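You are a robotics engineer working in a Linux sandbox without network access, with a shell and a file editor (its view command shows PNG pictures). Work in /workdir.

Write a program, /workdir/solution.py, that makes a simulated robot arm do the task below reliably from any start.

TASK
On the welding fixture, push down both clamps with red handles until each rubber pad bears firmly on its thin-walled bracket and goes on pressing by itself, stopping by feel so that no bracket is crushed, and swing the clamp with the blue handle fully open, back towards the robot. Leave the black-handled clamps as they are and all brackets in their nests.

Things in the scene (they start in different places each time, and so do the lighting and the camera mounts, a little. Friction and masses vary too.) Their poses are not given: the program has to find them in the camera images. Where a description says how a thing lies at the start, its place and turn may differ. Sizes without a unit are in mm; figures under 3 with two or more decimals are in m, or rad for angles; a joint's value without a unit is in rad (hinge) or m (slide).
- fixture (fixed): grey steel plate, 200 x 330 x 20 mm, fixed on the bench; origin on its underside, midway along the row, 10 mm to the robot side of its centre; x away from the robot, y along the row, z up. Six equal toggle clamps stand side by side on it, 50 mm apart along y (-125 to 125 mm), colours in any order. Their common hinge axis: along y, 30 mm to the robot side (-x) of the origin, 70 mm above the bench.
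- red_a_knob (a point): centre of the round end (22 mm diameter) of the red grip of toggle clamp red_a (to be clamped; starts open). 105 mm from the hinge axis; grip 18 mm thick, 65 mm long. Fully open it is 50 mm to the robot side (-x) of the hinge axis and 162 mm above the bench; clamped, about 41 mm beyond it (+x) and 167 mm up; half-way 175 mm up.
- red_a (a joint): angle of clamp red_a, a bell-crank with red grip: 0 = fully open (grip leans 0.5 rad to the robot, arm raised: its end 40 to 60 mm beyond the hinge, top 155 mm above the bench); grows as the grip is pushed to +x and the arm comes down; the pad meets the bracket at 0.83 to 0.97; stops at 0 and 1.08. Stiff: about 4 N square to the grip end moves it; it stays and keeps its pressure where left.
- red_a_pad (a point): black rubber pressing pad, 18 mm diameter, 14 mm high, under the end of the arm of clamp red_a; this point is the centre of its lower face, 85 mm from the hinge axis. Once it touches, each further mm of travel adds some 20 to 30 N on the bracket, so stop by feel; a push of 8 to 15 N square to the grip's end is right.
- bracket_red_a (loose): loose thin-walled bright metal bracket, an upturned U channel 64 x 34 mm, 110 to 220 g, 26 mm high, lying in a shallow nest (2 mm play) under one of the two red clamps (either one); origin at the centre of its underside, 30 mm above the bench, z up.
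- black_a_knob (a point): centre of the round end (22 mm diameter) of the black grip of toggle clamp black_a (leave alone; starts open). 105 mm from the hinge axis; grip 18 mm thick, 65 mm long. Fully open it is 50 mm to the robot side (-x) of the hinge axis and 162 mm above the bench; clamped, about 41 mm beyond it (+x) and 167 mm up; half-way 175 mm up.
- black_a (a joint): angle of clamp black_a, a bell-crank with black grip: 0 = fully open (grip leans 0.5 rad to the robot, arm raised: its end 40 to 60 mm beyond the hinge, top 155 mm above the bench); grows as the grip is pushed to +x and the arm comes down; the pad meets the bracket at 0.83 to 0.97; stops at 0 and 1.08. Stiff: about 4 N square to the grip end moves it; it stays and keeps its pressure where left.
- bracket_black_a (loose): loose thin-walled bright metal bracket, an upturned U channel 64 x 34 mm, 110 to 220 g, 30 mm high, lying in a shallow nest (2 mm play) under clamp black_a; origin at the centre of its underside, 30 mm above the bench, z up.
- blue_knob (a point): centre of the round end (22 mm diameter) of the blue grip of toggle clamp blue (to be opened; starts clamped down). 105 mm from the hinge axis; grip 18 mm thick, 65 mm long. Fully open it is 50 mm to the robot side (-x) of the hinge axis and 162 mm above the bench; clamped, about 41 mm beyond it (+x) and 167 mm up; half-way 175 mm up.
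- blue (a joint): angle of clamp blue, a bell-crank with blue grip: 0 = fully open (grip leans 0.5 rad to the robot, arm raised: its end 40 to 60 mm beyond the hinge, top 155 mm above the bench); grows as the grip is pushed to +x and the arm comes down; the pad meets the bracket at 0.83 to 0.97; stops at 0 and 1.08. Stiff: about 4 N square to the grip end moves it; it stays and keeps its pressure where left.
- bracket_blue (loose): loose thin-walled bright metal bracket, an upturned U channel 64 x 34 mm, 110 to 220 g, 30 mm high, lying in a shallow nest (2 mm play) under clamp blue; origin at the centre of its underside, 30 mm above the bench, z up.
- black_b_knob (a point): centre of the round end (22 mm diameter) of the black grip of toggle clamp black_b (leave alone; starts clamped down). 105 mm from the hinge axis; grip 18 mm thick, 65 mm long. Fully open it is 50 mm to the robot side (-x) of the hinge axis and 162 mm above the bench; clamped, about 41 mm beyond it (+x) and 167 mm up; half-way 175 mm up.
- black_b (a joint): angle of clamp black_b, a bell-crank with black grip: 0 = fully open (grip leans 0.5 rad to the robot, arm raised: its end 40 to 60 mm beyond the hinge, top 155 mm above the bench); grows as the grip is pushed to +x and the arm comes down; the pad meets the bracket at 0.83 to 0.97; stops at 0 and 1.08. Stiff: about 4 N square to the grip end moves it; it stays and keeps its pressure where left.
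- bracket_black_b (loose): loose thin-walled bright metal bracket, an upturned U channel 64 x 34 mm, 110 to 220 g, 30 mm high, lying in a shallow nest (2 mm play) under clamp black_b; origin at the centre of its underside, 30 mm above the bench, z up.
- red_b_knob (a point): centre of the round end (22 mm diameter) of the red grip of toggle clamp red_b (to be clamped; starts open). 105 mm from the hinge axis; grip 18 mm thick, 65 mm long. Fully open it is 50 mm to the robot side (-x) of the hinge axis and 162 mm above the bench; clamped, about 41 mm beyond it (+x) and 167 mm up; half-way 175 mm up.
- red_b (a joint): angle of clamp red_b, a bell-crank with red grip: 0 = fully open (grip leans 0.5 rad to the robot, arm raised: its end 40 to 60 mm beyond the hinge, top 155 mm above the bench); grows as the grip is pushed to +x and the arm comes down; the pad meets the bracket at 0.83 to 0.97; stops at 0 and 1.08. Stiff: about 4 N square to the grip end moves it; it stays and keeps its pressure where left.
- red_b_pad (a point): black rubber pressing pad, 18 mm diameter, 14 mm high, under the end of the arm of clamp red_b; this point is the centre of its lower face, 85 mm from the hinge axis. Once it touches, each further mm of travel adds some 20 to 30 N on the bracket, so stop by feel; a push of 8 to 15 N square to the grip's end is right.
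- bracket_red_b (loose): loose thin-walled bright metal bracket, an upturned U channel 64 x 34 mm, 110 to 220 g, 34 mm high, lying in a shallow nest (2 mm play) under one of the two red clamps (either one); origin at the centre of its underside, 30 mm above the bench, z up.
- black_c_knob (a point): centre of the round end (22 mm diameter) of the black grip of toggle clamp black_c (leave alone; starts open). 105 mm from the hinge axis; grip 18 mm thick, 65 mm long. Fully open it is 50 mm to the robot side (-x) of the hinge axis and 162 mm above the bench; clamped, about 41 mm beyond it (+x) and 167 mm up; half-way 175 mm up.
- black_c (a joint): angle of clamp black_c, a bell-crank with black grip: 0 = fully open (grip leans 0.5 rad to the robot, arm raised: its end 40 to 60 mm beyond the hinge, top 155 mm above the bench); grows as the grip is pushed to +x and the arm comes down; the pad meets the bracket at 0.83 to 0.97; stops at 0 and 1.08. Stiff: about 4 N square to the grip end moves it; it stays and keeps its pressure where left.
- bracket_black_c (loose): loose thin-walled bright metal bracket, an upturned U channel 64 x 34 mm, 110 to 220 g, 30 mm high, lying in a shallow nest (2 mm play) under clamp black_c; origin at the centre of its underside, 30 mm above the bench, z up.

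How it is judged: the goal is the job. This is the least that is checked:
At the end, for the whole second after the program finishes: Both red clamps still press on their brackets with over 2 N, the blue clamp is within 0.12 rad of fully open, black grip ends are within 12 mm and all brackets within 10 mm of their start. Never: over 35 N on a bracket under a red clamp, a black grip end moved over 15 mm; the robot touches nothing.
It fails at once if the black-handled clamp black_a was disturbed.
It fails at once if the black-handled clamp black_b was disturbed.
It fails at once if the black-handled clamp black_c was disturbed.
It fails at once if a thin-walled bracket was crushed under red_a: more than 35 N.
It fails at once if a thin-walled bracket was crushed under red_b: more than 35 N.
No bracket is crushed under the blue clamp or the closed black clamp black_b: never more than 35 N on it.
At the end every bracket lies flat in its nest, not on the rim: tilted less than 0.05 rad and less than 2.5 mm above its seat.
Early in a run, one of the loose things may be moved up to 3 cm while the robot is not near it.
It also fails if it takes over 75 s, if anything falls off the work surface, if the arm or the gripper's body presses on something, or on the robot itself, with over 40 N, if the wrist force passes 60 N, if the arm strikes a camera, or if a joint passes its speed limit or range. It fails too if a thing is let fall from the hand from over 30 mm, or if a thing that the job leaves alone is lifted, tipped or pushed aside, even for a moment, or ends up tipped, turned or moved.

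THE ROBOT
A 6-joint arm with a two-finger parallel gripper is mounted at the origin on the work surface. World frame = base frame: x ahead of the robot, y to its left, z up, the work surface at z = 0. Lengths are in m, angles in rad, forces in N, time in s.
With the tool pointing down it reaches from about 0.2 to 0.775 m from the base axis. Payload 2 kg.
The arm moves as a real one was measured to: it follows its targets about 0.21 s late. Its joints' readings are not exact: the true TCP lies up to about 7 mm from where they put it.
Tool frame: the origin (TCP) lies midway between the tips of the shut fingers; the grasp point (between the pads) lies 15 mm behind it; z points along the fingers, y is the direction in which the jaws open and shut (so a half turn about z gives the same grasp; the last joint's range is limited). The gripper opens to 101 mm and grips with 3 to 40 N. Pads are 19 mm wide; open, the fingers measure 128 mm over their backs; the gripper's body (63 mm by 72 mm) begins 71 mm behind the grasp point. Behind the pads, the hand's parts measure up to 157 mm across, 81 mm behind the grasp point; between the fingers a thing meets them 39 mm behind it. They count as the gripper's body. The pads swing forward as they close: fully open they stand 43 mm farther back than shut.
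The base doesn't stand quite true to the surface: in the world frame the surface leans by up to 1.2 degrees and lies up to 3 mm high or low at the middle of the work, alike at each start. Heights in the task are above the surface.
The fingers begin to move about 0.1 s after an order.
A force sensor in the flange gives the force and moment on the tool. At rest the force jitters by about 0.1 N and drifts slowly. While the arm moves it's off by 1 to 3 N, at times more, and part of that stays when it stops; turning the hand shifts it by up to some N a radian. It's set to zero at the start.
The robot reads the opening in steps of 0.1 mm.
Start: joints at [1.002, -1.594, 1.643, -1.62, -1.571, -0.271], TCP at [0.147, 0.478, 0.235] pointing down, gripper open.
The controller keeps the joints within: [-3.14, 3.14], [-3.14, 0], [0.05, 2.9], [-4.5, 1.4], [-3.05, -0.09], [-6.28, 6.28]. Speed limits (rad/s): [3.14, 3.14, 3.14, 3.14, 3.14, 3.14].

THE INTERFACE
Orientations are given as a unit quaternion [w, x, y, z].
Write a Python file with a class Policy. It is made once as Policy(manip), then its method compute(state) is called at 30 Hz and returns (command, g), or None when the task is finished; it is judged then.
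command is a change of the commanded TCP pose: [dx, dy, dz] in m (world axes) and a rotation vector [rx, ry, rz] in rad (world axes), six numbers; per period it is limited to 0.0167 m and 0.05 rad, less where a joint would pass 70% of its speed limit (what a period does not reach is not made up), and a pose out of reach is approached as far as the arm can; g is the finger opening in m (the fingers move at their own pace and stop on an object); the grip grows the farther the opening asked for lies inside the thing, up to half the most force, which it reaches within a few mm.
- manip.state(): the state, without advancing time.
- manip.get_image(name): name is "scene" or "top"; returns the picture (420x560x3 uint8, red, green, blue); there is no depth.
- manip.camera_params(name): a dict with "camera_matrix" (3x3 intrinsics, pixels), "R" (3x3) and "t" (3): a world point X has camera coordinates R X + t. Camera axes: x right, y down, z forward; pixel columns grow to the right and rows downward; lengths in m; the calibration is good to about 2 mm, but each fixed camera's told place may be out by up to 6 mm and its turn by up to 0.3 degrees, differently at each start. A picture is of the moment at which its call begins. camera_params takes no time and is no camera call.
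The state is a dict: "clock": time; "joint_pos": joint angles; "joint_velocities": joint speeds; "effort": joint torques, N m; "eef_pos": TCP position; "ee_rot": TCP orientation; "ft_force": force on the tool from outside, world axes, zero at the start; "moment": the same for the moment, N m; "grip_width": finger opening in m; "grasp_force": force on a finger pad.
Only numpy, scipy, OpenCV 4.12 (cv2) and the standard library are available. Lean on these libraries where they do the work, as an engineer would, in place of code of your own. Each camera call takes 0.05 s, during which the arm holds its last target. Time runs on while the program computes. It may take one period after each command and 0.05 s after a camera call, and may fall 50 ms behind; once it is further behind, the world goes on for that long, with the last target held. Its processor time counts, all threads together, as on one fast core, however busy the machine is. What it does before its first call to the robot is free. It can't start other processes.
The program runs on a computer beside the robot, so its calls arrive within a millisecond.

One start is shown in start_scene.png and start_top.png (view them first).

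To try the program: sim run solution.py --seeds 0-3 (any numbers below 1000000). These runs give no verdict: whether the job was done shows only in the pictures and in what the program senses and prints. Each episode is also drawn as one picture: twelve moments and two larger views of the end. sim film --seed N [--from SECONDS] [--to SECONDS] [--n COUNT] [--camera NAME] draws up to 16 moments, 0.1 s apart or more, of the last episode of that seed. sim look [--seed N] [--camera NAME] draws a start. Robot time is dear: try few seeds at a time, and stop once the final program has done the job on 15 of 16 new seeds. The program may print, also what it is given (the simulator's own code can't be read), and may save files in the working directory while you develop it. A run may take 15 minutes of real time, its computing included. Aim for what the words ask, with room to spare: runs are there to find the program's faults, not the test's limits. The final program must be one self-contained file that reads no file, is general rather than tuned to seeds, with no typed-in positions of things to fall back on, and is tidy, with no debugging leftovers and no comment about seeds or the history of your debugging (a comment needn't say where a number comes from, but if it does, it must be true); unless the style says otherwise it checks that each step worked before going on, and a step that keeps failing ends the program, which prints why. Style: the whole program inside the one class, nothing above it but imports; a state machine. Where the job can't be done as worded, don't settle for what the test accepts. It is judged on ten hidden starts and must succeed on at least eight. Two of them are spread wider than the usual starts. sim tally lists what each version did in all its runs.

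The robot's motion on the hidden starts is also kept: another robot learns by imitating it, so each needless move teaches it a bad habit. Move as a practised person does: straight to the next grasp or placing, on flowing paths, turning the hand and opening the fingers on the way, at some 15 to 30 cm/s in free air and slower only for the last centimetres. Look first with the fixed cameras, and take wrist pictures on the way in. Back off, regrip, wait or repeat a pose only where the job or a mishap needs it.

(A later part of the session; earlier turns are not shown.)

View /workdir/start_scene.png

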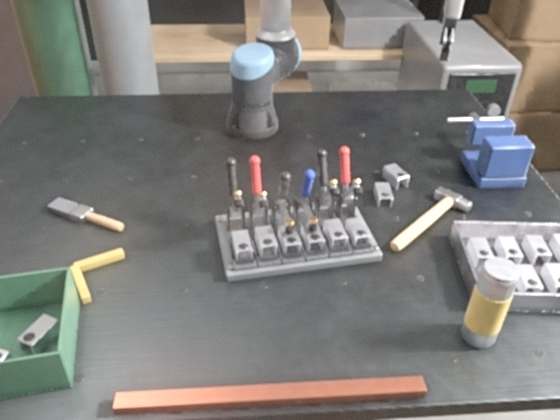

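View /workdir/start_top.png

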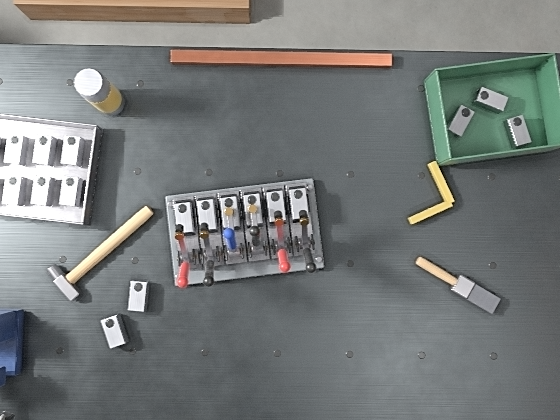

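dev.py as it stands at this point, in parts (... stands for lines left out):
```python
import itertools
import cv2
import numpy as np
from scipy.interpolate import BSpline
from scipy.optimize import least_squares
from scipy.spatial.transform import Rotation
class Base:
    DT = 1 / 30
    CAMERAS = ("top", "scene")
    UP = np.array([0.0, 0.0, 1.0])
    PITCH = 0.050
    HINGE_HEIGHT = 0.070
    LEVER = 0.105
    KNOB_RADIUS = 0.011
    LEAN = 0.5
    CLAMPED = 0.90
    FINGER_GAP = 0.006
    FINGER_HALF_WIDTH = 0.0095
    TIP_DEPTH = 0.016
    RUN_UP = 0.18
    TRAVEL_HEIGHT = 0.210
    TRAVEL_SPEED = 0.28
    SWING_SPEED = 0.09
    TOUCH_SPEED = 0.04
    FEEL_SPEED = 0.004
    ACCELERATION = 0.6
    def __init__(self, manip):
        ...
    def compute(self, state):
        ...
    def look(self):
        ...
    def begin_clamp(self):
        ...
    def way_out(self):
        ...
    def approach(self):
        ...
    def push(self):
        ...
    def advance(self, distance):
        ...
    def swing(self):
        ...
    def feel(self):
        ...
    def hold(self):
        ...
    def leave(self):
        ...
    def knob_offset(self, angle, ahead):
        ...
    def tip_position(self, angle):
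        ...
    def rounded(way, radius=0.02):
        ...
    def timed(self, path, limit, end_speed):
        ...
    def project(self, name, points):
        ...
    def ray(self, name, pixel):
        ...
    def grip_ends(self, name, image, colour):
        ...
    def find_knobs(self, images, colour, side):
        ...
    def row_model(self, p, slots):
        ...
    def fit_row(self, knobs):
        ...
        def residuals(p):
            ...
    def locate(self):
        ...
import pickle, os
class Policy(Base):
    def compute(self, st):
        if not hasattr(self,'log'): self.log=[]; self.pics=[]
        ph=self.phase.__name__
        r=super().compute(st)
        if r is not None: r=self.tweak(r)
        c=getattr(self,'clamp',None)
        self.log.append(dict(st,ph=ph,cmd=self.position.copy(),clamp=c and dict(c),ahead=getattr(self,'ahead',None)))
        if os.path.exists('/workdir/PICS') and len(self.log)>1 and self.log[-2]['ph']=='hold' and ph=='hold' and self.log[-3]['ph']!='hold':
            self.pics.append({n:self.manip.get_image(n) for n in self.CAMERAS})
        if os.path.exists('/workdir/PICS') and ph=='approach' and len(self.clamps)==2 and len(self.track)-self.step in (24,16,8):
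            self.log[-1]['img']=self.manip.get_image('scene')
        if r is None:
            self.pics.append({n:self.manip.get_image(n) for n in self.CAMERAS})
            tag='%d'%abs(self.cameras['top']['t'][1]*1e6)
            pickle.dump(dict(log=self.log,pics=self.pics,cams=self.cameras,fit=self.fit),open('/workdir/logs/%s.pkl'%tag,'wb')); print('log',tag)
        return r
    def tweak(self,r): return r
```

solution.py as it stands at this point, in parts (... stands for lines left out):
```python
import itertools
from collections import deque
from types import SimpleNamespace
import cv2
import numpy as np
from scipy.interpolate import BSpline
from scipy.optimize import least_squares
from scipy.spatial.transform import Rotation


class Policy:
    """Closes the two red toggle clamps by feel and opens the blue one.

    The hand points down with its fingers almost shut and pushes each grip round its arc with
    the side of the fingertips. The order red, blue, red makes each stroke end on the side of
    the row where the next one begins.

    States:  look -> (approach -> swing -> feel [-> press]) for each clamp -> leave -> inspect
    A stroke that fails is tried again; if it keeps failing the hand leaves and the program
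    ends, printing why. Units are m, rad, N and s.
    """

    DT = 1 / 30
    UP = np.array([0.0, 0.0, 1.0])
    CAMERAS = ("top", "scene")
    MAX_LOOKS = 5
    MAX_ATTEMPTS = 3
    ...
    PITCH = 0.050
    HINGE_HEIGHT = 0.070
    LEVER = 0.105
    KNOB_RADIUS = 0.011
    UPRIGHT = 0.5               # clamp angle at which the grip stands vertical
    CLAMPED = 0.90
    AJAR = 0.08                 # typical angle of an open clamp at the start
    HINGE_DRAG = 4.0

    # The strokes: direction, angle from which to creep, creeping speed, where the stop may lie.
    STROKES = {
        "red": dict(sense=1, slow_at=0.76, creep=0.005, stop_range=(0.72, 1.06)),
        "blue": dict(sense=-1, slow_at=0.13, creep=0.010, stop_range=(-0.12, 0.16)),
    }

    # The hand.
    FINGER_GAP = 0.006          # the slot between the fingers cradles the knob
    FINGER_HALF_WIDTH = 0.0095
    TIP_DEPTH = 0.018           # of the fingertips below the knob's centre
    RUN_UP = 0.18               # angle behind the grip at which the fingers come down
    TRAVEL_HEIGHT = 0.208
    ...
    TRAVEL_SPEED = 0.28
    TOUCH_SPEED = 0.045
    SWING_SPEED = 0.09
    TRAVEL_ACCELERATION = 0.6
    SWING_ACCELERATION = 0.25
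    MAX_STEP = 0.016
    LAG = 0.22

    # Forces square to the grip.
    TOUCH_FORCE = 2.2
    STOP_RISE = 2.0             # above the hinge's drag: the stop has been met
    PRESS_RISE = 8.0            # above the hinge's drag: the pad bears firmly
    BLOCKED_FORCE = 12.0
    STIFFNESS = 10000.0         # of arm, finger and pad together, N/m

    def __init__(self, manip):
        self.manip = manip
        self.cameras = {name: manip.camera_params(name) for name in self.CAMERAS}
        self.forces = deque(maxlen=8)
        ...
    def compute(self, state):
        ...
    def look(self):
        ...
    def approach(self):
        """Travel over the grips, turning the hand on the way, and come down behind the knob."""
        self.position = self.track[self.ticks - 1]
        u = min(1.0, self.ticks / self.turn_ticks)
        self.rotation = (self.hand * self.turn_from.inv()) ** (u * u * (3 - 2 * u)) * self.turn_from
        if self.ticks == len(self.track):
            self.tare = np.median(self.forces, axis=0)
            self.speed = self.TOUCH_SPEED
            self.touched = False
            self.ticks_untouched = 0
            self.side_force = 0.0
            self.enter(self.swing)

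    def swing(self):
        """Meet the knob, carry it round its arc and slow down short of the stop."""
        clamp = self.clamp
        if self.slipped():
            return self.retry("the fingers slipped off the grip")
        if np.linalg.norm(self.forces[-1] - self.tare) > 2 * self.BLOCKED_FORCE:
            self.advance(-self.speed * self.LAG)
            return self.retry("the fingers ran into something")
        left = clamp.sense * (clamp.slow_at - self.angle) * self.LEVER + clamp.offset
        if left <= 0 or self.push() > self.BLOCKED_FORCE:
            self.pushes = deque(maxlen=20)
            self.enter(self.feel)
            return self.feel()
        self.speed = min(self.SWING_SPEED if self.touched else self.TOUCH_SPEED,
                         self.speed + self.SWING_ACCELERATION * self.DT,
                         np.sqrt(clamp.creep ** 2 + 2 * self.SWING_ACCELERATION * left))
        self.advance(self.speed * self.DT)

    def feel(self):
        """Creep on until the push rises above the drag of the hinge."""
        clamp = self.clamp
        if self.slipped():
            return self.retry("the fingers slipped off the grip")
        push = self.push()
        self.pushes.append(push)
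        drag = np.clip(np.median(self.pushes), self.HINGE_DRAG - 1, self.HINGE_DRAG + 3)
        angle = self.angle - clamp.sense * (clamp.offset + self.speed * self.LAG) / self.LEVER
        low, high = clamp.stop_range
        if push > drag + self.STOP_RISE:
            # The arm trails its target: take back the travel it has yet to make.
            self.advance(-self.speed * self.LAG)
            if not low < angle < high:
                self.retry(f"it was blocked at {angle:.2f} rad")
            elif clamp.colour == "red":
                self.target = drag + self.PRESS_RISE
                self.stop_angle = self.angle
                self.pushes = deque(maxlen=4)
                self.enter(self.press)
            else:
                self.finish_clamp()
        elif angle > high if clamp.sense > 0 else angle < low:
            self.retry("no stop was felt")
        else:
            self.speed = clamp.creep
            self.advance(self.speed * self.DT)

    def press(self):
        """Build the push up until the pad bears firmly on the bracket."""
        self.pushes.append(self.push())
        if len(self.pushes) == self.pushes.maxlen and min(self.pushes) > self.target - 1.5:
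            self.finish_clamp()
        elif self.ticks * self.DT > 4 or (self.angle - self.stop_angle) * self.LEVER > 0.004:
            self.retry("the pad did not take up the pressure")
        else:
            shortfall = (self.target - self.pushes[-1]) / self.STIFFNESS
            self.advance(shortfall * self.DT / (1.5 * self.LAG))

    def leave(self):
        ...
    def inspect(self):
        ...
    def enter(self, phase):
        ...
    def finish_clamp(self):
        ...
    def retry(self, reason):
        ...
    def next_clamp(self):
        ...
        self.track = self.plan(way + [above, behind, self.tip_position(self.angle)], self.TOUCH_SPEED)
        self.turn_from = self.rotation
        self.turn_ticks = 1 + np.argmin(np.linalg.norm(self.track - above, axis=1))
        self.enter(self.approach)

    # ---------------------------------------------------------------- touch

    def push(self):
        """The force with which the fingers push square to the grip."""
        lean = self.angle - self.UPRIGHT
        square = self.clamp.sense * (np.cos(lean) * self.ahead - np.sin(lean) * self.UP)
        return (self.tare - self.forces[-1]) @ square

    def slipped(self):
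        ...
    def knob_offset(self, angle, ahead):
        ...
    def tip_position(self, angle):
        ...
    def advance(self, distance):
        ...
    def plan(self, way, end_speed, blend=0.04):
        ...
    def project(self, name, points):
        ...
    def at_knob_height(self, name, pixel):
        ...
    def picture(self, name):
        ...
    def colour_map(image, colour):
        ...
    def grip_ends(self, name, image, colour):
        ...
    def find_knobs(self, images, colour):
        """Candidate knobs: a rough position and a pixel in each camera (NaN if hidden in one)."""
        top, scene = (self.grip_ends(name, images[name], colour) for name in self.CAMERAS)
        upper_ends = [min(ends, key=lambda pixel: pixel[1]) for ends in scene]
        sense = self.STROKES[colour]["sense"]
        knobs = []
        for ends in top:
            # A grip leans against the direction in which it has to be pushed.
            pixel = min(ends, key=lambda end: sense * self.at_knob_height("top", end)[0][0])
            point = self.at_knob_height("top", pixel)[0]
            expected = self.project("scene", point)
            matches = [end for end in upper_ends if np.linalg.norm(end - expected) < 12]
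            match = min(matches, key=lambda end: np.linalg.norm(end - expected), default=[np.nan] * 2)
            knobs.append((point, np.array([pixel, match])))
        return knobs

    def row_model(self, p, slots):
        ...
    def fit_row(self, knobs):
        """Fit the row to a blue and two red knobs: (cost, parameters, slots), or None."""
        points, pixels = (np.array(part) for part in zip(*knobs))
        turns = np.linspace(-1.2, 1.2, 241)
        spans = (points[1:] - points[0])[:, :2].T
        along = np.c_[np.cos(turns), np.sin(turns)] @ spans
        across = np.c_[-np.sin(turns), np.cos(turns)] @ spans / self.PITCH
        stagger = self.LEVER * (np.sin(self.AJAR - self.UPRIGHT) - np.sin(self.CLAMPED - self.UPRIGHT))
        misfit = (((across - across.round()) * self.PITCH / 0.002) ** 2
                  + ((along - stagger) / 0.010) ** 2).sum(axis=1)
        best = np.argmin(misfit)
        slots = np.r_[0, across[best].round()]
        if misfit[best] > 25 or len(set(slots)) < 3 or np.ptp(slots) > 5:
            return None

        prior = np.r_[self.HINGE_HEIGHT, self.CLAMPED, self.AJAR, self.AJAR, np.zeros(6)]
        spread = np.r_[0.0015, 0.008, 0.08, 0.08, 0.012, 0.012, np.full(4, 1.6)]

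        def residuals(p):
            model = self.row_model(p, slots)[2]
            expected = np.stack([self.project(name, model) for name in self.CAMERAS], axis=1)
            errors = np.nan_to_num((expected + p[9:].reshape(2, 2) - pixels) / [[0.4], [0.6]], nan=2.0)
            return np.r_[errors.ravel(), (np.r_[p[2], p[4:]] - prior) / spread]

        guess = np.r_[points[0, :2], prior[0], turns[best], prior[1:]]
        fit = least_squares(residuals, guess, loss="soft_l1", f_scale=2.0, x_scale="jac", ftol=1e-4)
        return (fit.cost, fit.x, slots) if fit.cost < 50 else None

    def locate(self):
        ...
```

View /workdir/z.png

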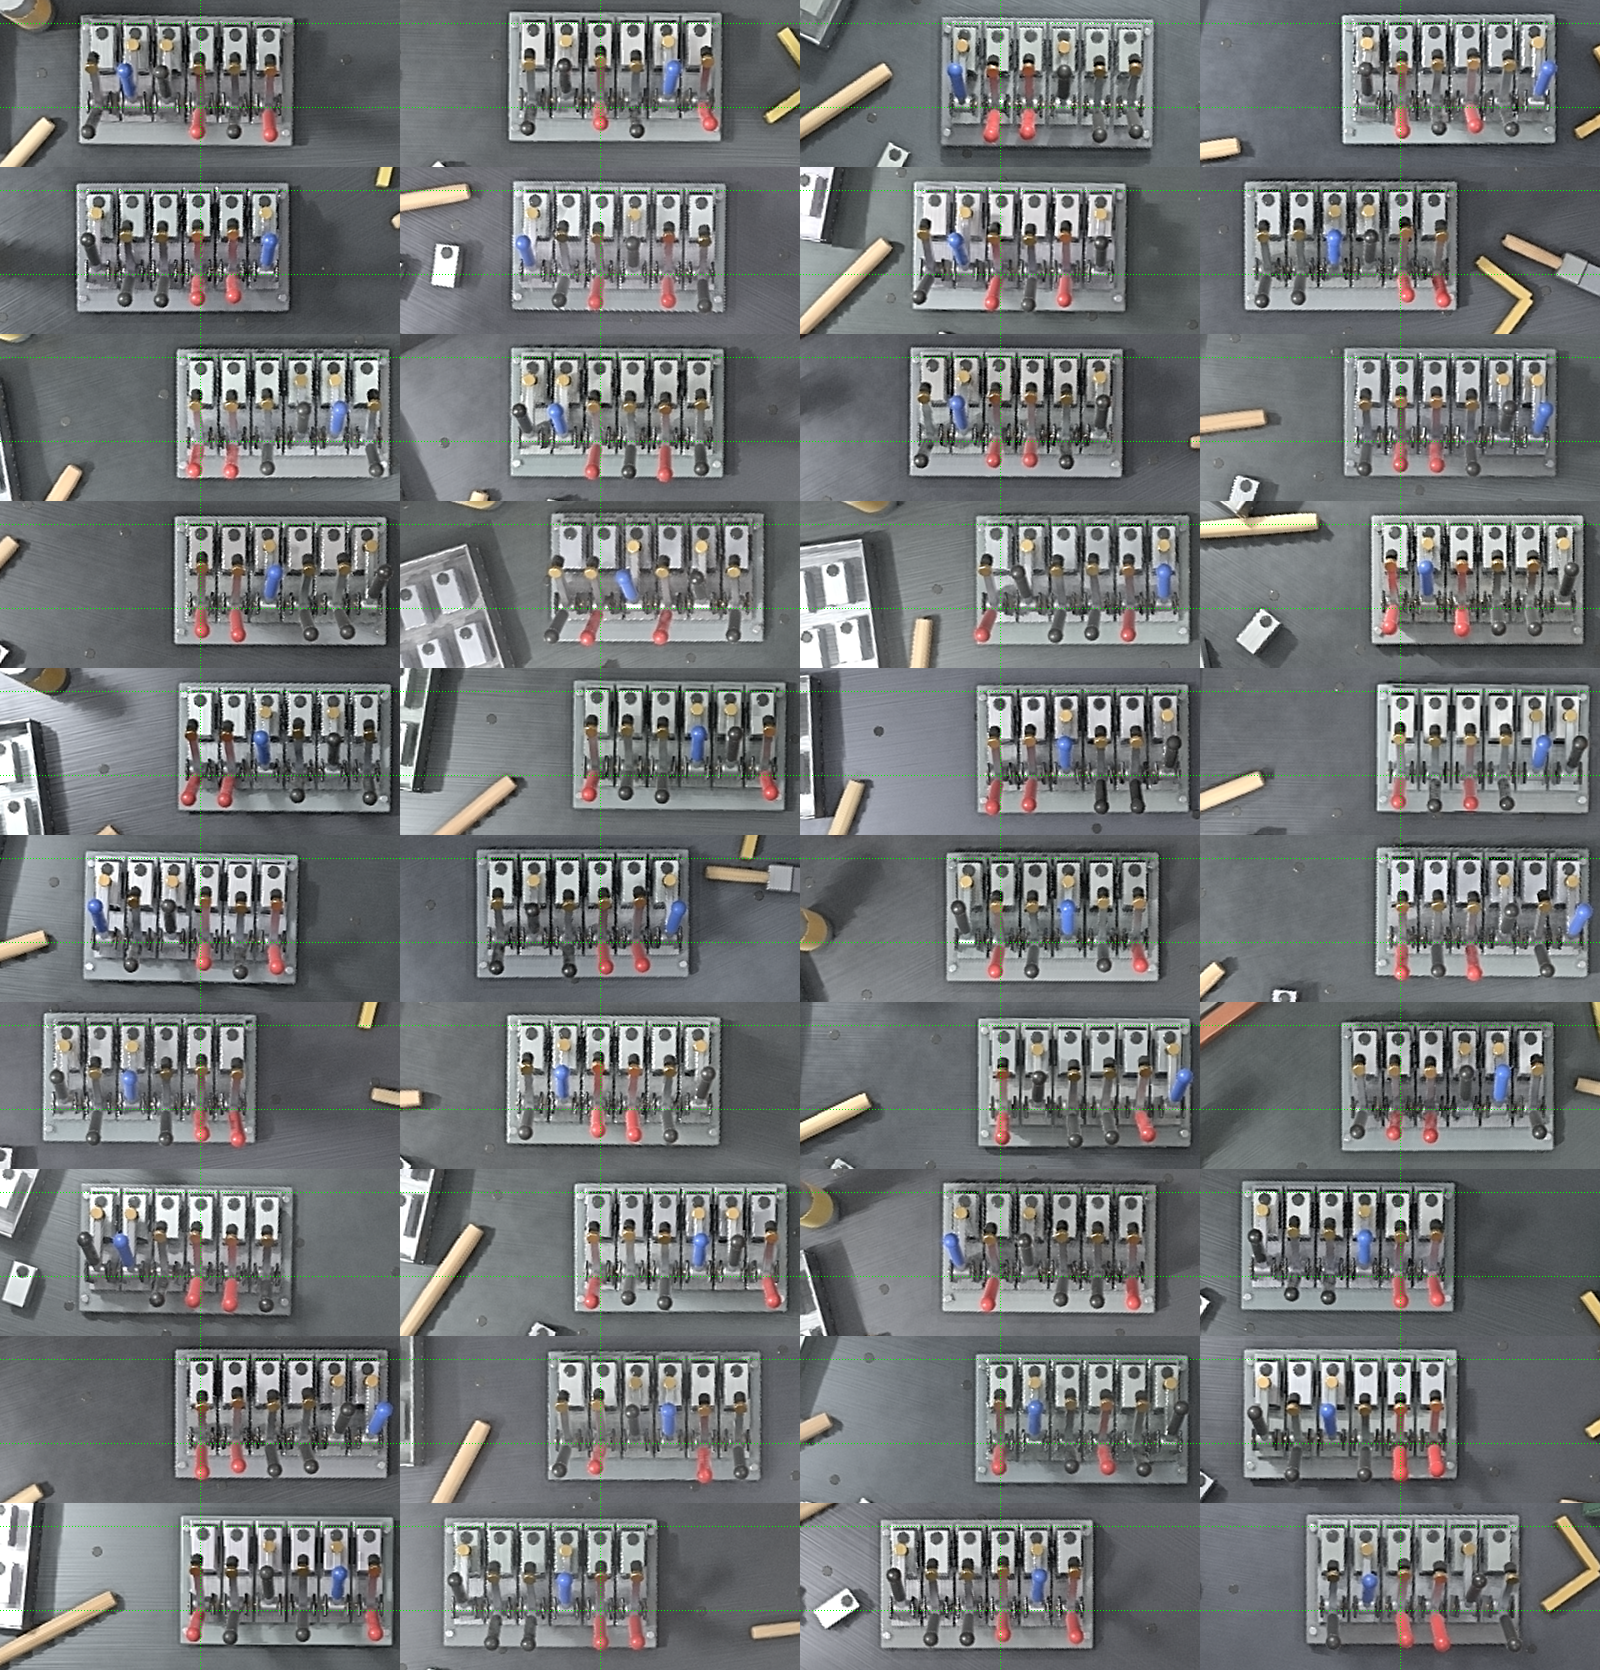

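```bash
cd /workdir; sed -i 's/np.linalg.norm(end - expected) < 12/np.linalg.norm(end - expected) < 16/; s/np.full(4, 1.6)/np.full(4, 2.0)/' solution.py
cat > mkdev.sh <<'E'
sed 's/^class Policy:/class Base:/' solution.py > dev.py
cat >> dev.py <<'F'

import pickle, os
class Policy(Base):
    def compute(self, st):
        if not hasattr(self,'log'): self.log=[]; self.peak=0; self.side=0
        ph=self.phase.__name__
        r=super().compute(st)
        c=self.clamp
        p=self.push() if c and ph in('swing','feel','press') and self.phase and self.phase.__name__ in('swing','feel','press') else np.nan
        self.log.append(dict(st,ph=ph,cmd=self.position.copy(),clamp=c and dict(vars(c)),ahead=getattr(self,'ahead',None),push=p,angle=getattr(self,'angle',0),tare=getattr(self,'tare',None)))
        if r is None:
            pics=[{n:self.manip.get_image(n) for n in self.CAMERAS}]
            tag='%d'%abs(self.cameras['top']['t'][1]*1e6)
            pickle.dump(dict(log=self.log,pics=pics,cams=self.cameras),open('/workdir/logs/%s.pkl'%tag,'wb')); print('log',tag)
        return r
    def finish_clamp(self):
        c=self.clamp
        print('%s t=%.1f late %.1f stop %.3f push %.1f side %.1f'%(c.colour,self.state['clock'],c.offset*1e3,self.angle-c.sense*c.offset/self.LEVER,self.push(),self.side_force))
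        super().finish_clamp()
F
E
sh mkdev.sh; cp dev.py exp.py; cat >> exp.py <<'E'
P1=Policy
class Policy(P1):
    def finish_clamp(self):
        if self.clamp is self.clamps[0] and self.phase!=self.test: self.enter(self.test)
        else: super().finish_clamp()
    def test(self):
        t=self.ticks
        if t<=20: pass
        elif t<=110: self.advance(-0.001*self.DT)
        elif t<=350: pass
        elif self.push()<15 and t<600: self.advance(0.001*self.DT)
        else: return self.finish_clamp()
        if t%4==0 and not 115<t<350: print(t,'%.2f'%((self.state['eef_pos']-self.clamp.hinge)@self.ahead*1e3),'%.1f'%self.push(),end=' | ')
E
rm logs/*; sim run exp.py --seeds 6; sim run dev.py --seeds 0-3
```

```text
seed 6: ran (36.25 s)
  peaks (forces smoothed over 0.04 s; joint_speed as a share of its limit): {'wrist_N': 16.25, 'joint_speed': 0.24}
  printed:
    4 28.01 13.2 | 8 28.03 13.5 | 12 28.03 13.6 | 16 28.03 13.4 | 20 28.04 13.7 | 24 28.03 13.6 | 28 27.99 12.6 | 32 27.93 11.7 | 36 27.86 10.7 | 40 27.79 9.6 | 44 27.72 8.6 | 48 27.65 7.4 | 52 27.57 6.6 | 56 27.48 5.6 | 60 27.40 4.8 | 64 27.27 3.9 | 68 27.12 2.8 | 72 26.98 2.1 | 76 26.84 1.1 | 80 26.71 0.9 | 84 26.58 0.4 | 88 26.45 0.4 | 92 26.34 0.1 | 96 26.21 0.2 | 100 26.10 0.4 | 104 25.97 0.2 | 108 25.86 0.3 | 112 25.73 0.3 | 352 25.59 0.2 | 356 25.61 0.3 | 360 25.70 0.4 | 364 25.79 0.0 | 368 25.91 0.2 | 372 26.04 0.2 | 376 26.15 0.2 | 380 26.27 0.1 | 384 26.39 0.2 | 388 26.50 0.5 | 392 26.61 0.7 | 396 26.70 0.6 | 400 26.80 1.3 | 404 26.89 1.7 | 408 26.98 2.5 | 412 27.06 3.0 | 416 27.14 3.8 | 420 27.21 4.6 | 424 27.28 5.4 | 428 27.35 6.4 | 432 27.42 7.4 | 436 27.49 8.3 | 440 27.56 9.5 | 444 27.63 10.6 | 448 27.69 11.6 | 452 27.76 12.6 | 456 27.82 13.8 | 460 27.89 14.9 | red t=24.0 late 6.1 stop 0.931 push 15.4 side 1.1
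    blue t=27.7 late -3.3 stop 0.082 push 7.2 side 2.2
    red t=33.8 late 5.0 stop 0.849 push 12.3 side 1.3
    Red clamps closed, blue clamp open.
    log 590461
seed 6 drawn, picture: /workdir/pics/film_48_6.png
1 run
seed 0: ran (21.82 s)
  peaks (forces smoothed over 0.04 s; joint_speed as a share of its limit): {'wrist_N': 14.53, 'joint_speed': 0.22}
  printed:
    red t=9.4 late 3.3 stop 0.955 push 12.1 side 1.8
    blue t=13.2 late -1.9 stop 0.065 push 6.6 side 0.5
    red t=19.3 late 3.6 stop 0.885 push 11.8 side 1.6
    Red clamps closed, blue clamp open.
    log 589804
seed 1: ran (20.22 s)
  peaks (forces smoothed over 0.04 s; joint_speed as a share of its limit): {'wrist_N': 14.43, 'joint_speed': 0.21}
  printed:
    red t=8.6 late 2.1 stop 0.926 push 12.3 side -1.4
    blue t=12.2 late -0.7 stop 0.062 push 7.0 side 0.6
    red t=17.7 late 3.3 stop 0.834 push 12.2 side -1.0
    Red clamps closed, blue clamp open.
    log 585559
seed 2: ran (22.15 s)
  peaks (forces smoothed over 0.04 s; joint_speed as a share of its limit): {'wrist_N': 14.37, 'joint_speed': 0.22}
  printed:
    red t=9.3 late -2.1 stop 0.948 push 12.0 side 1.5
    blue t=13.5 late 3.4 stop 0.072 push 7.0 side -0.7
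    red t=19.7 late -2.0 stop 0.881 push 11.3 side 1.1
    Red clamps closed, blue clamp open.
    log 592441
seed 3: ran (20.78 s)
  peaks (forces smoothed over 0.04 s; joint_speed as a share of its limit): {'wrist_N': 14.14, 'joint_speed': 0.21}
  printed:
    red t=6.9 late 2.0 stop 0.841 push 12.1 side 0.2
    blue t=10.8 late -0.6 stop 0.062 push 7.0 side 2.2
    red t=18.3 late 2.1 stop 0.912 push 11.9 side 0.6
    Red clamps closed, blue clamp open.
    log 568215
seed 0 drawn, picture: /workdir/pics/film_52_0.png
seed 1 drawn, picture: /workdir/pics/film_52_1.png
seed 2 drawn, picture: /workdir/pics/film_52_2.png
seed 3 drawn, picture: /workdir/pics/film_52_3.png
4 run
```

```bash
cd /workdir; cat > tr.py <<'E'
import pickle,sys,numpy as np
np.set_printoptions(suppress=True,linewidth=220,precision=1)
for tag in sys.argv[1:]:
    L=pickle.load(open(f'logs/{tag}.pkl','rb'))['log']
    import itertools
    for ph,g in itertools.groupby(L,lambda l:l['ph']):
        g=list(g); p=np.array([l['push'] for l in g])
        print(ph,'%.2f'%g[0]['clock'],len(g), p[::2] if ph in('swing','press') else (np.r_[p[:8],p[-8:]] if ph=='feel' else ''))
E
python3 tr.py 589804 568215
```

View /workdir/pics/film_52_1.png

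```text
look 0.00 1 
approach 0.13 89 
swing 3.10 41 [0.3 1.3 0.8 1.  1.1 1.  0.8 0.9 1.2 5.1 4.9 4.8 4.8 5.  5.9 6.3 6.5 5.8 5.3 5.4 4.9]
feel 4.47 123 [4.7 4.9 5.1 5.  5.1 5.3 5.4 5.6 4.9 5.2 5.  5.3 5.4 5.4 5.8 7.2]
press 8.57 26 [ 8.3  9.3  8.3  7.6  7.6  7.9  8.5  9.   9.8 10.4 11.1 11.6 11.8]
approach 9.43 46 
swing 10.97 43 [ 0.6  0.4  0.3 -0.2  0.2 -0.2 -0.1  5.   4.3  4.3  3.9  3.9  3.8  3.6  4.3  3.6  3.4  3.5  3.5  4.4  3.9  4.1]
feel 12.40 26 [3.5 4.  4.5 4.7 4.4 4.3 4.7 4.2 4.5 4.5 4.8 4.4 4.4 4.3 4.4 nan]
approach 13.27 37 
swing 14.50 41 [-0.1  0.2  0.3  0.1 -0.1  0.4  0.3  0.3  0.1  4.2  4.7  3.8  4.2  4.2  4.7  5.9  5.3  4.9  5.   4.4  4.3]
feel 15.87 79 [4.  3.8 3.9 4.  4.4 4.3 4.4 4.4 4.7 4.5 4.2 4.3 4.7 4.6 6.2 7. ]
press 18.50 26 [ 8.5  9.4  8.   7.4  7.5  7.8  8.   8.8  9.3  9.8 10.4 11.2 11.7]
leave 19.37 30 
inspect 20.37 1 
look 0.00 1 
approach 0.13 84 
swing 2.93 43 [0.5 0.9 0.6 0.6 0.3 0.4 0.4 0.8 4.8 4.4 4.5 4.5 4.  3.8 4.1 3.4 3.7 5.  5.2 4.7 4.3 5.8]
feel 4.37 51 [5.8 5.6 5.7 5.5 5.6 5.6 5.5 5.3 4.8 4.7 4.8 5.2 4.9 5.  6.  7. ]
press 6.07 26 [ 8.3  9.1  8.   7.4  7.3  7.5  8.2  9.2  9.8 10.2 10.8 11.6 12. ]
approach 6.93 46 
swing 8.47 44 [0.7 0.9 0.8 0.4 0.5 0.3 0.3 6.4 5.  4.6 4.6 4.2 3.7 3.6 3.8 3.5 3.6 3.8 4.5 5.2 5.1 4.9]
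feel 9.93 27 [4.7 4.7 4.6 4.4 4.6 4.9 4.5 4.9 4.4 4.5 4.3 4.6 4.7 4.7 5.1 nan]
approach 10.83 58 
swing 12.77 44 [0.4 0.8 0.5 0.2 0.3 0.5 0.6 0.6 5.7 3.8 3.8 3.7 4.5 3.6 3.8 4.1 2.9 4.3 5.  5.9 5.3 5. ]
feel 14.23 96 [4.9 5.4 4.8 4.8 4.6 4.7 4.5 4.9 4.5 4.6 4.4 4.4 4.6 4.6 5.5 6.8]
press 17.43 27 [ 8.1  9.   7.8  7.   6.9  7.3  8.   8.7  9.4 10.1 10.8 11.2 11.7  nan]
leave 18.33 30 
inspect 19.33 1
```

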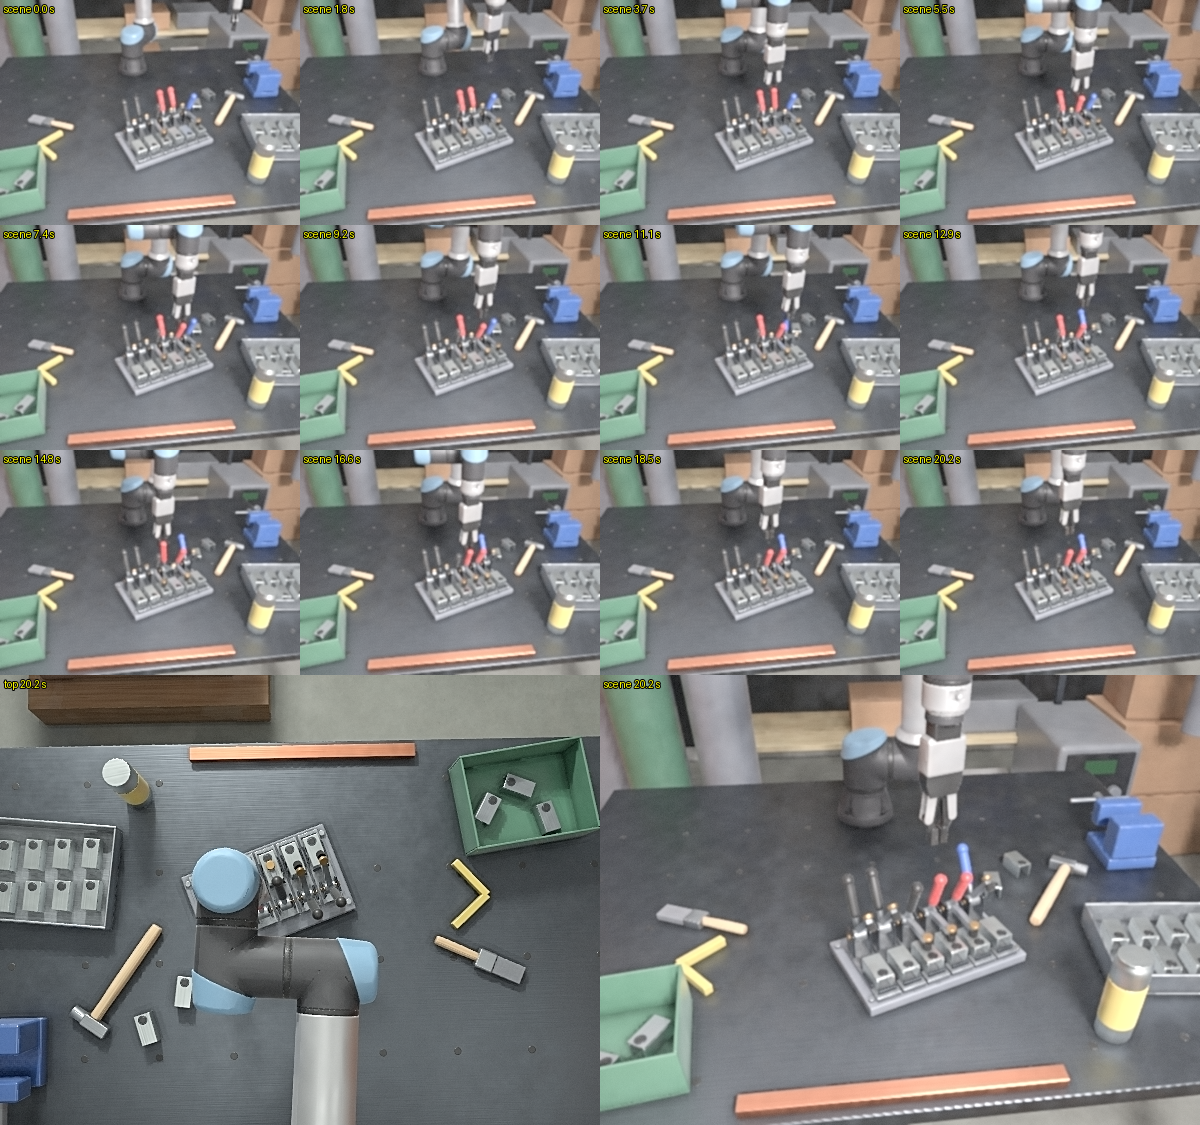

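```bash
cd /workdir; python3 - <<'E'
s=open('solution.py').read()
def rep(a,b):
    global s
    assert s.count(a)==1,a
    s=s.replace(a,b)
rep("feel [-> press]","feel -> press")
rep('''    # The strokes: direction, angle from which to creep, creeping speed, where the stop may lie.
    STROKES = {
        "red": dict(sense=1, slow_at=0.76, creep=0.005, stop_range=(0.72, 1.06)),
        "blue": dict(sense=-1, slow_at=0.13, creep=0.010, stop_range=(-0.12, 0.16)),
''','''    # The strokes: direction, angle from which to creep, creeping speed, angles between which the
    # stop may be met, and the final push over and above the drag of the hinge. The angles are
    # those of tip_position(); a fingertip on the shaft of a leaning grip meets the stop earlier.
    STROKES = {
        "red": dict(sense=1, slow_at=0.77, creep=0.006, stop_range=(0.70, 1.06), firmness=7.5),
        "blue": dict(sense=-1, slow_at=0.15, creep=0.010, stop_range=(-0.10, 0.18), firmness=5.0),
''')
rep("    PRESS_RISE = 8.0            # above the hinge's drag: the pad bears firmly\n","")
rep('''            self.tare = np.median(self.forces, axis=0)
            self.speed''','''            self.speed''')
rep('''        clamp = self.clamp
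        if self.slipped():
            return self.retry("the fingers slipped off the grip")
        if np''','''        clamp = self.clamp
        if self.ticks * self.DT < self.LAG:
            # The arm trails its target, so the fingers are still in free air.
            self.tare = np.median(self.forces, axis=0)
        if self.slipped():
            return self.retry("the fingers slipped off the grip")
        if np''')
rep('''            # The arm trails its target: take back the travel it has yet to make.
            self.advance(-self.speed * self.LAG)
            if not low < angle < high:
                self.retry(f"it was blocked at {angle:.2f} rad")
            elif clamp.colour == "red":
                self.target = drag + self.PRESS_RISE
                self.stop_angle = self.angle
                self.pushes = deque(maxlen=4)
                self.enter(self.press)
            else:
                self.finish_clamp()
''','''            # Take back the travel the arm has yet to make, but for some that builds up the push.
            self.target = drag + clamp.firmness
            self.advance(0.5 * (self.target - push) / self.STIFFNESS - self.speed * self.LAG)
            if low < angle < high:
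                self.stop_angle = self.angle
                self.enter(self.press)
            else:
                self.retry(f"it was blocked at {angle:.2f} rad")
''')
rep('''        """Build the push up until the pad bears firmly on the bracket."""
        self.pushes.append(self.push())
        if len(self.pushes) == self.pushes.maxlen and min(self.pushes) > self.target - 1.5:
            self.finish_clamp()
        elif self.ticks * self.DT > 4 or (self.angle - self.stop_angle) * self.LEVER > 0.004:
            self.retry("the pad did not take up the pressure")
        else:
            shortfall = (self.target - self.pushes[-1]) / self.STIFFNESS
''','''        """Build the push up until the clamp bears firmly on its bracket or its open stop."""
        if min(self.push(age) for age in range(4)) > self.target - 1.5:
            self.finish_clamp()
        elif self.ticks * self.DT > 4:
            self.retry("it did not take up the pressure")
        elif self.clamp.sense * (self.angle - self.stop_angle) * self.LEVER > 0.003:
            # It gives way, so this was not the stop yet.
            self.speed = self.clamp.creep
            self.enter(self.feel)
        else:
            shortfall = (self.target - self.push()) / self.STIFFNESS
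''')
rep('''    def push(self):
        """The force with which the fingers push square to the grip."""''','''    def push(self, age=0):
        """The force with which the fingers pushed square to the grip, age periods ago."""''')
rep("(self.tare - self.forces[-1]) @ square","(self.tare - self.forces[-1 - age]) @ square")
open('solution.py','w').write(s)
E
sh mkdev.sh
inj(){ cp dev.py inj.py; cat >> inj.py <<E
P1=Policy
class Policy(P1):
    def locate(self):
        cs=super().locate()
        for c,e in zip(cs,$1): c.hinge=c.hinge+(e[0]*self.ahead+e[1]*self.left+e[2]*self.UP)*1e-3
        return cs
E
sim run inj.py --seeds $2; }
rm logs/*; sim run dev.py --seeds 7; inj "[(0,10,0),(0,-10,0),(0,-10,-7)]" 8; inj "[(7,0,-8),(-7,0,-8),(-7,0,8)]" 9;  inj "[(0,17,0),(0,-17,0),(0,0,0)]" 10; python3 tr.py $(ls logs | sed s/.pkl//) | grep -v approach
```

```text
seed 7: ran (20.95 s)
  peaks (forces smoothed over 0.04 s; joint_speed as a share of its limit): {'wrist_N': 13.41, 'joint_speed': 0.25}
  printed:
    red t=7.1 late 5.0 stop 0.861 push 11.7 side 1.5
    blue t=11.4 late -4.5 stop 0.048 push 9.5 side 1.2
    red t=18.5 late 4.9 stop 0.941 push 11.5 side 1.5
    Red clamps closed, blue clamp open.
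    log 585328
seed 7 drawn, picture: /workdir/pics/film_53_7.png
1 run
seed 8: ran (20.45 s)
  peaks (forces smoothed over 0.04 s; joint_speed as a share of its limit): {'wrist_N': 13.52, 'joint_speed': 0.2}
  printed:
    red t=7.8 late -1.9 stop 0.936 push 11.5 side 0.4
    blue t=12.6 late -0.6 stop 0.050 push 8.4 side -1.2
    red t=18.0 late -0.7 stop 0.839 push 11.4 side -0.7
    Red clamps closed, blue clamp open.
    log 584049
seed 8 drawn, picture: /workdir/pics/film_54_8.png
1 run
seed 9: ran (20.08 s)
  peaks (forces smoothed over 0.04 s; joint_speed as a share of its limit): {'wrist_N': 13.91, 'joint_speed': 0.23}
  printed:
    red t=6.6 late -7.7 stop 0.857 push 11.3 side -0.9
    blue t=10.1 late -3.4 stop 0.107 push 9.6 side -0.5
    red t=17.6 late 6.4 stop 0.980 push 12.0 side -1.1
    Red clamps closed, blue clamp open.
    log 595742
seed 9 drawn, picture: /workdir/pics/film_55_9.png
1 run
seed 10: ran (21.42 s)
  peaks (forces smoothed over 0.04 s; joint_speed as a share of its limit): {'wrist_N': 13.58, 'joint_speed': 0.23}
  printed:
    red t=7.3 late 2.2 stop 0.896 push 11.6 side 1.0
    blue t=12.0 late -2.1 stop 0.056 push 8.7 side -1.0
    red t=18.9 late 3.4 stop 0.941 push 12.3 side -0.2
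    Red clamps closed, blue clamp open.
    log 561762
seed 10 drawn, picture: /workdir/pics/film_56_10.png
1 run
look 0.00 1 
swing 2.87 40 [ 0.   0.3  0.3  0.1  0.3  0.1 -0.2  0.2  3.7  3.8  4.1  4.   3.9  3.2  4.1  5.5  5.4  5.2  5.1  4.4]
feel 4.20 68 [4.6 4.7 4.3 4.6 4.8 4.5 4.4 4.4 5.  5.  4.9 5.  4.9 5.  6.  7.2]
press 6.47 25 [ 8.5  9.9  9.2  8.8  8.8  8.7  9.2  9.5 10.  10.4 10.9 11.2  nan]
swing 9.30 42 [ 0.3  0.1 -0.3  0.  -0.1  0.1 -0.   4.   3.7  4.2  4.2  3.7  3.5  3.7  3.7  3.7  4.2  3.8  3.7  4.   4.1]
feel 10.70 35 [3.7 4.2 4.1 4.4 3.9 3.8 4.  4.2 4.7 4.7 4.5 4.6 4.6 4.6 5.1 6.7]
press 11.87 4 [8.3 9. ]
swing 13.77 42 [ 0.4 -0.3 -0.4  0.2  0.2 -0.1  0.2 -0.   0.2  4.7  4.5  4.4  4.2  4.3  4.6  5.8  5.7  5.2  5.3  4.3  4. ]
feel 15.17 91 [5.  5.3 5.6 5.2 5.3 5.1 5.1 5.1 5.2 5.3 5.2 5.1 5.4 5.3 5.3 7.1]
press 18.20 23 [ 8.8 10.6  9.8  9.2  9.2  9.2  9.5 10.2 10.8 11.1 11.7  nan]
leave 18.97 30 
inspect 19.97 1 
look 0.00 1 
swing 2.70 41 [ 0.1  0.4 -0.3  0.7  0.1  0.4  0.2  4.2  4.1  4.   4.2  4.5  3.9  3.7  3.9  3.1  4.2  4.2  4.9  4.8  5.5]
feel 4.07 89 [5.6 5.2 5.  5.  5.3 5.4 4.9 5.  4.7 4.9 4.8 4.7 4.6 4.4 6.4 8.1]
press 7.03 24 [ 9.6 11.2 10.2  9.3  8.8  9.2  9.4  9.8 10.2 10.5 11.  11.4]
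swing 9.80 43 [ 0.3  0.1 -0.1 -0.1 -0.6 -0.3  0.1  4.   4.1  3.8  3.9  3.8  4.1  3.4  3.6  3.2  3.3  2.9  4.1  4.6  4.7  4.5]
feel 11.23 37 [5.5 4.4 4.5 4.5 4.5 4.4 3.9 4.3 4.3 4.5 4.7 4.3 4.4 4.7 6.2 7. ]
press 12.47 4 [8.3 8.8]
swing 14.37 42 [ 0.5  0.2 -0.   0.5  0.1  0.1  0.3  5.2  4.6  4.1  3.8  3.6  3.3  3.5  3.8  3.2  3.9  4.8  5.3  5.2  5.7]
feel 15.77 37 [4.9 5.4 5.3 5.  4.8 5.1 5.1 4.9 4.8 5.3 5.2 5.  5.  5.8 6.8 7.6]
press 17.00 30 [ 8.7  9.6  9.2  8.8  8.9  9.   9.2  9.4  9.9 10.1 10.4 10.5 11.  11.4 11.4]
leave 18.00 30 
inspect 19.00 1 
look 0.00 1 
swing 3.23 43 [0.3 0.2 0.2 0.4 0.2 0.6 0.5 0.3 0.1 3.6 4.6 4.5 4.1 4.7 5.  5.5 6.5 5.3 5.1 5.6 5.4 5.3]
feel 4.67 50 [5.5 5.4 5.4 5.6 5.8 5.5 5.4 5.3 5.3 5.5 5.3 5.2 5.2 5.5 6.2 7.8]
press 6.33 24 [ 9.2 10.7 10.   9.6  9.2  9.2  9.5 10.  10.7 10.8 11.3 11.7]
swing 8.67 40 [ 0.3  0.3  0.   0.3 -0.  -0.1  4.2  4.4  4.3  4.3  4.3  3.7  3.6  3.8  3.4  3.6  3.2  3.6  4.5  4.7]
feel 10.00 38 [3.7 4.  4.3 3.8 4.1 4.3 3.9 4.2 4.6 4.8 4.4 4.4 4.4 4.4 6.4 7.7]
press 11.27 4 [ 9.2 10.2]
swing 13.13 46 [ 0.2  0.4  0.2  0.2  0.4 -0.1 -0.   0.   0.2  0.6  4.   4.5  4.9  5.1  5.   5.   5.8  6.4  5.9  5.3  5.3  4.9  4.8]
feel 14.67 92 [5.3 5.1 5.2 4.9 5.2 4.9 5.1 4.9 4.7 4.8 4.8 4.8 4.9 5.3 6.9 8.2]
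press 17.73 23 [10.  11.6 10.3  9.7  9.4  9.3  9.6 10.  10.4 10.8 11.3  nan]
leave 18.50 30 
inspect 19.50 1 
look 0.00 1 
swing 3.03 34 [ 0.7  0.6  0.2  0.  -0.1  5.4  5.3  4.7  4.3  3.6  3.3  3.1  3.   3.2  3.   3.8  4.4]
feel 4.17 48 [4.8 4.9 4.4 4.1 4.8 4.9 4.8 5.1 4.6 4.5 4.4 4.7 4.8 5.4 6.6 7.8]
press 5.77 25 [ 9.1 10.5  9.7  9.2  9.   9.1  9.1  9.3  9.7 10.  10.5 10.8  nan]
swing 7.97 41 [ 0.4  0.4 -0.1 -0.6  0.   0.   4.4  4.   3.5  3.8  3.4  3.3  3.4  3.6  4.1  3.2  3.   4.3  4.2  4.8  4.3]
feel 9.33 19 [3.9 4.5 4.6 4.5 5.2 4.9 5.1 5.1 4.9 4.9 4.7 4.9 4.7 5.3 6.8 8.1]
press 9.97 4 [ 9.1 10.4]
swing 11.63 44 [ 0.9  0.5 -0.2 -0.4 -0.5 -0.6 -0.4 -0.1 -0.1 -0.6  3.8  4.   4.3  4.6  5.1  6.5  6.3  5.9  5.7  5.8  5.   4.7]
feel 13.10 112 [4.7 4.5 4.2 4.3 4.  4.1 4.1 4.2 4.6 4.7 4.9 4.9 4.7 5.2 5.9 7.6]
press 16.83 24 [ 9.1 10.8  9.8  9.   9.   9.   9.3  9.7 10.1 10.8 11.1 11.5]
leave 17.63 30 
inspect 18.63 1
```

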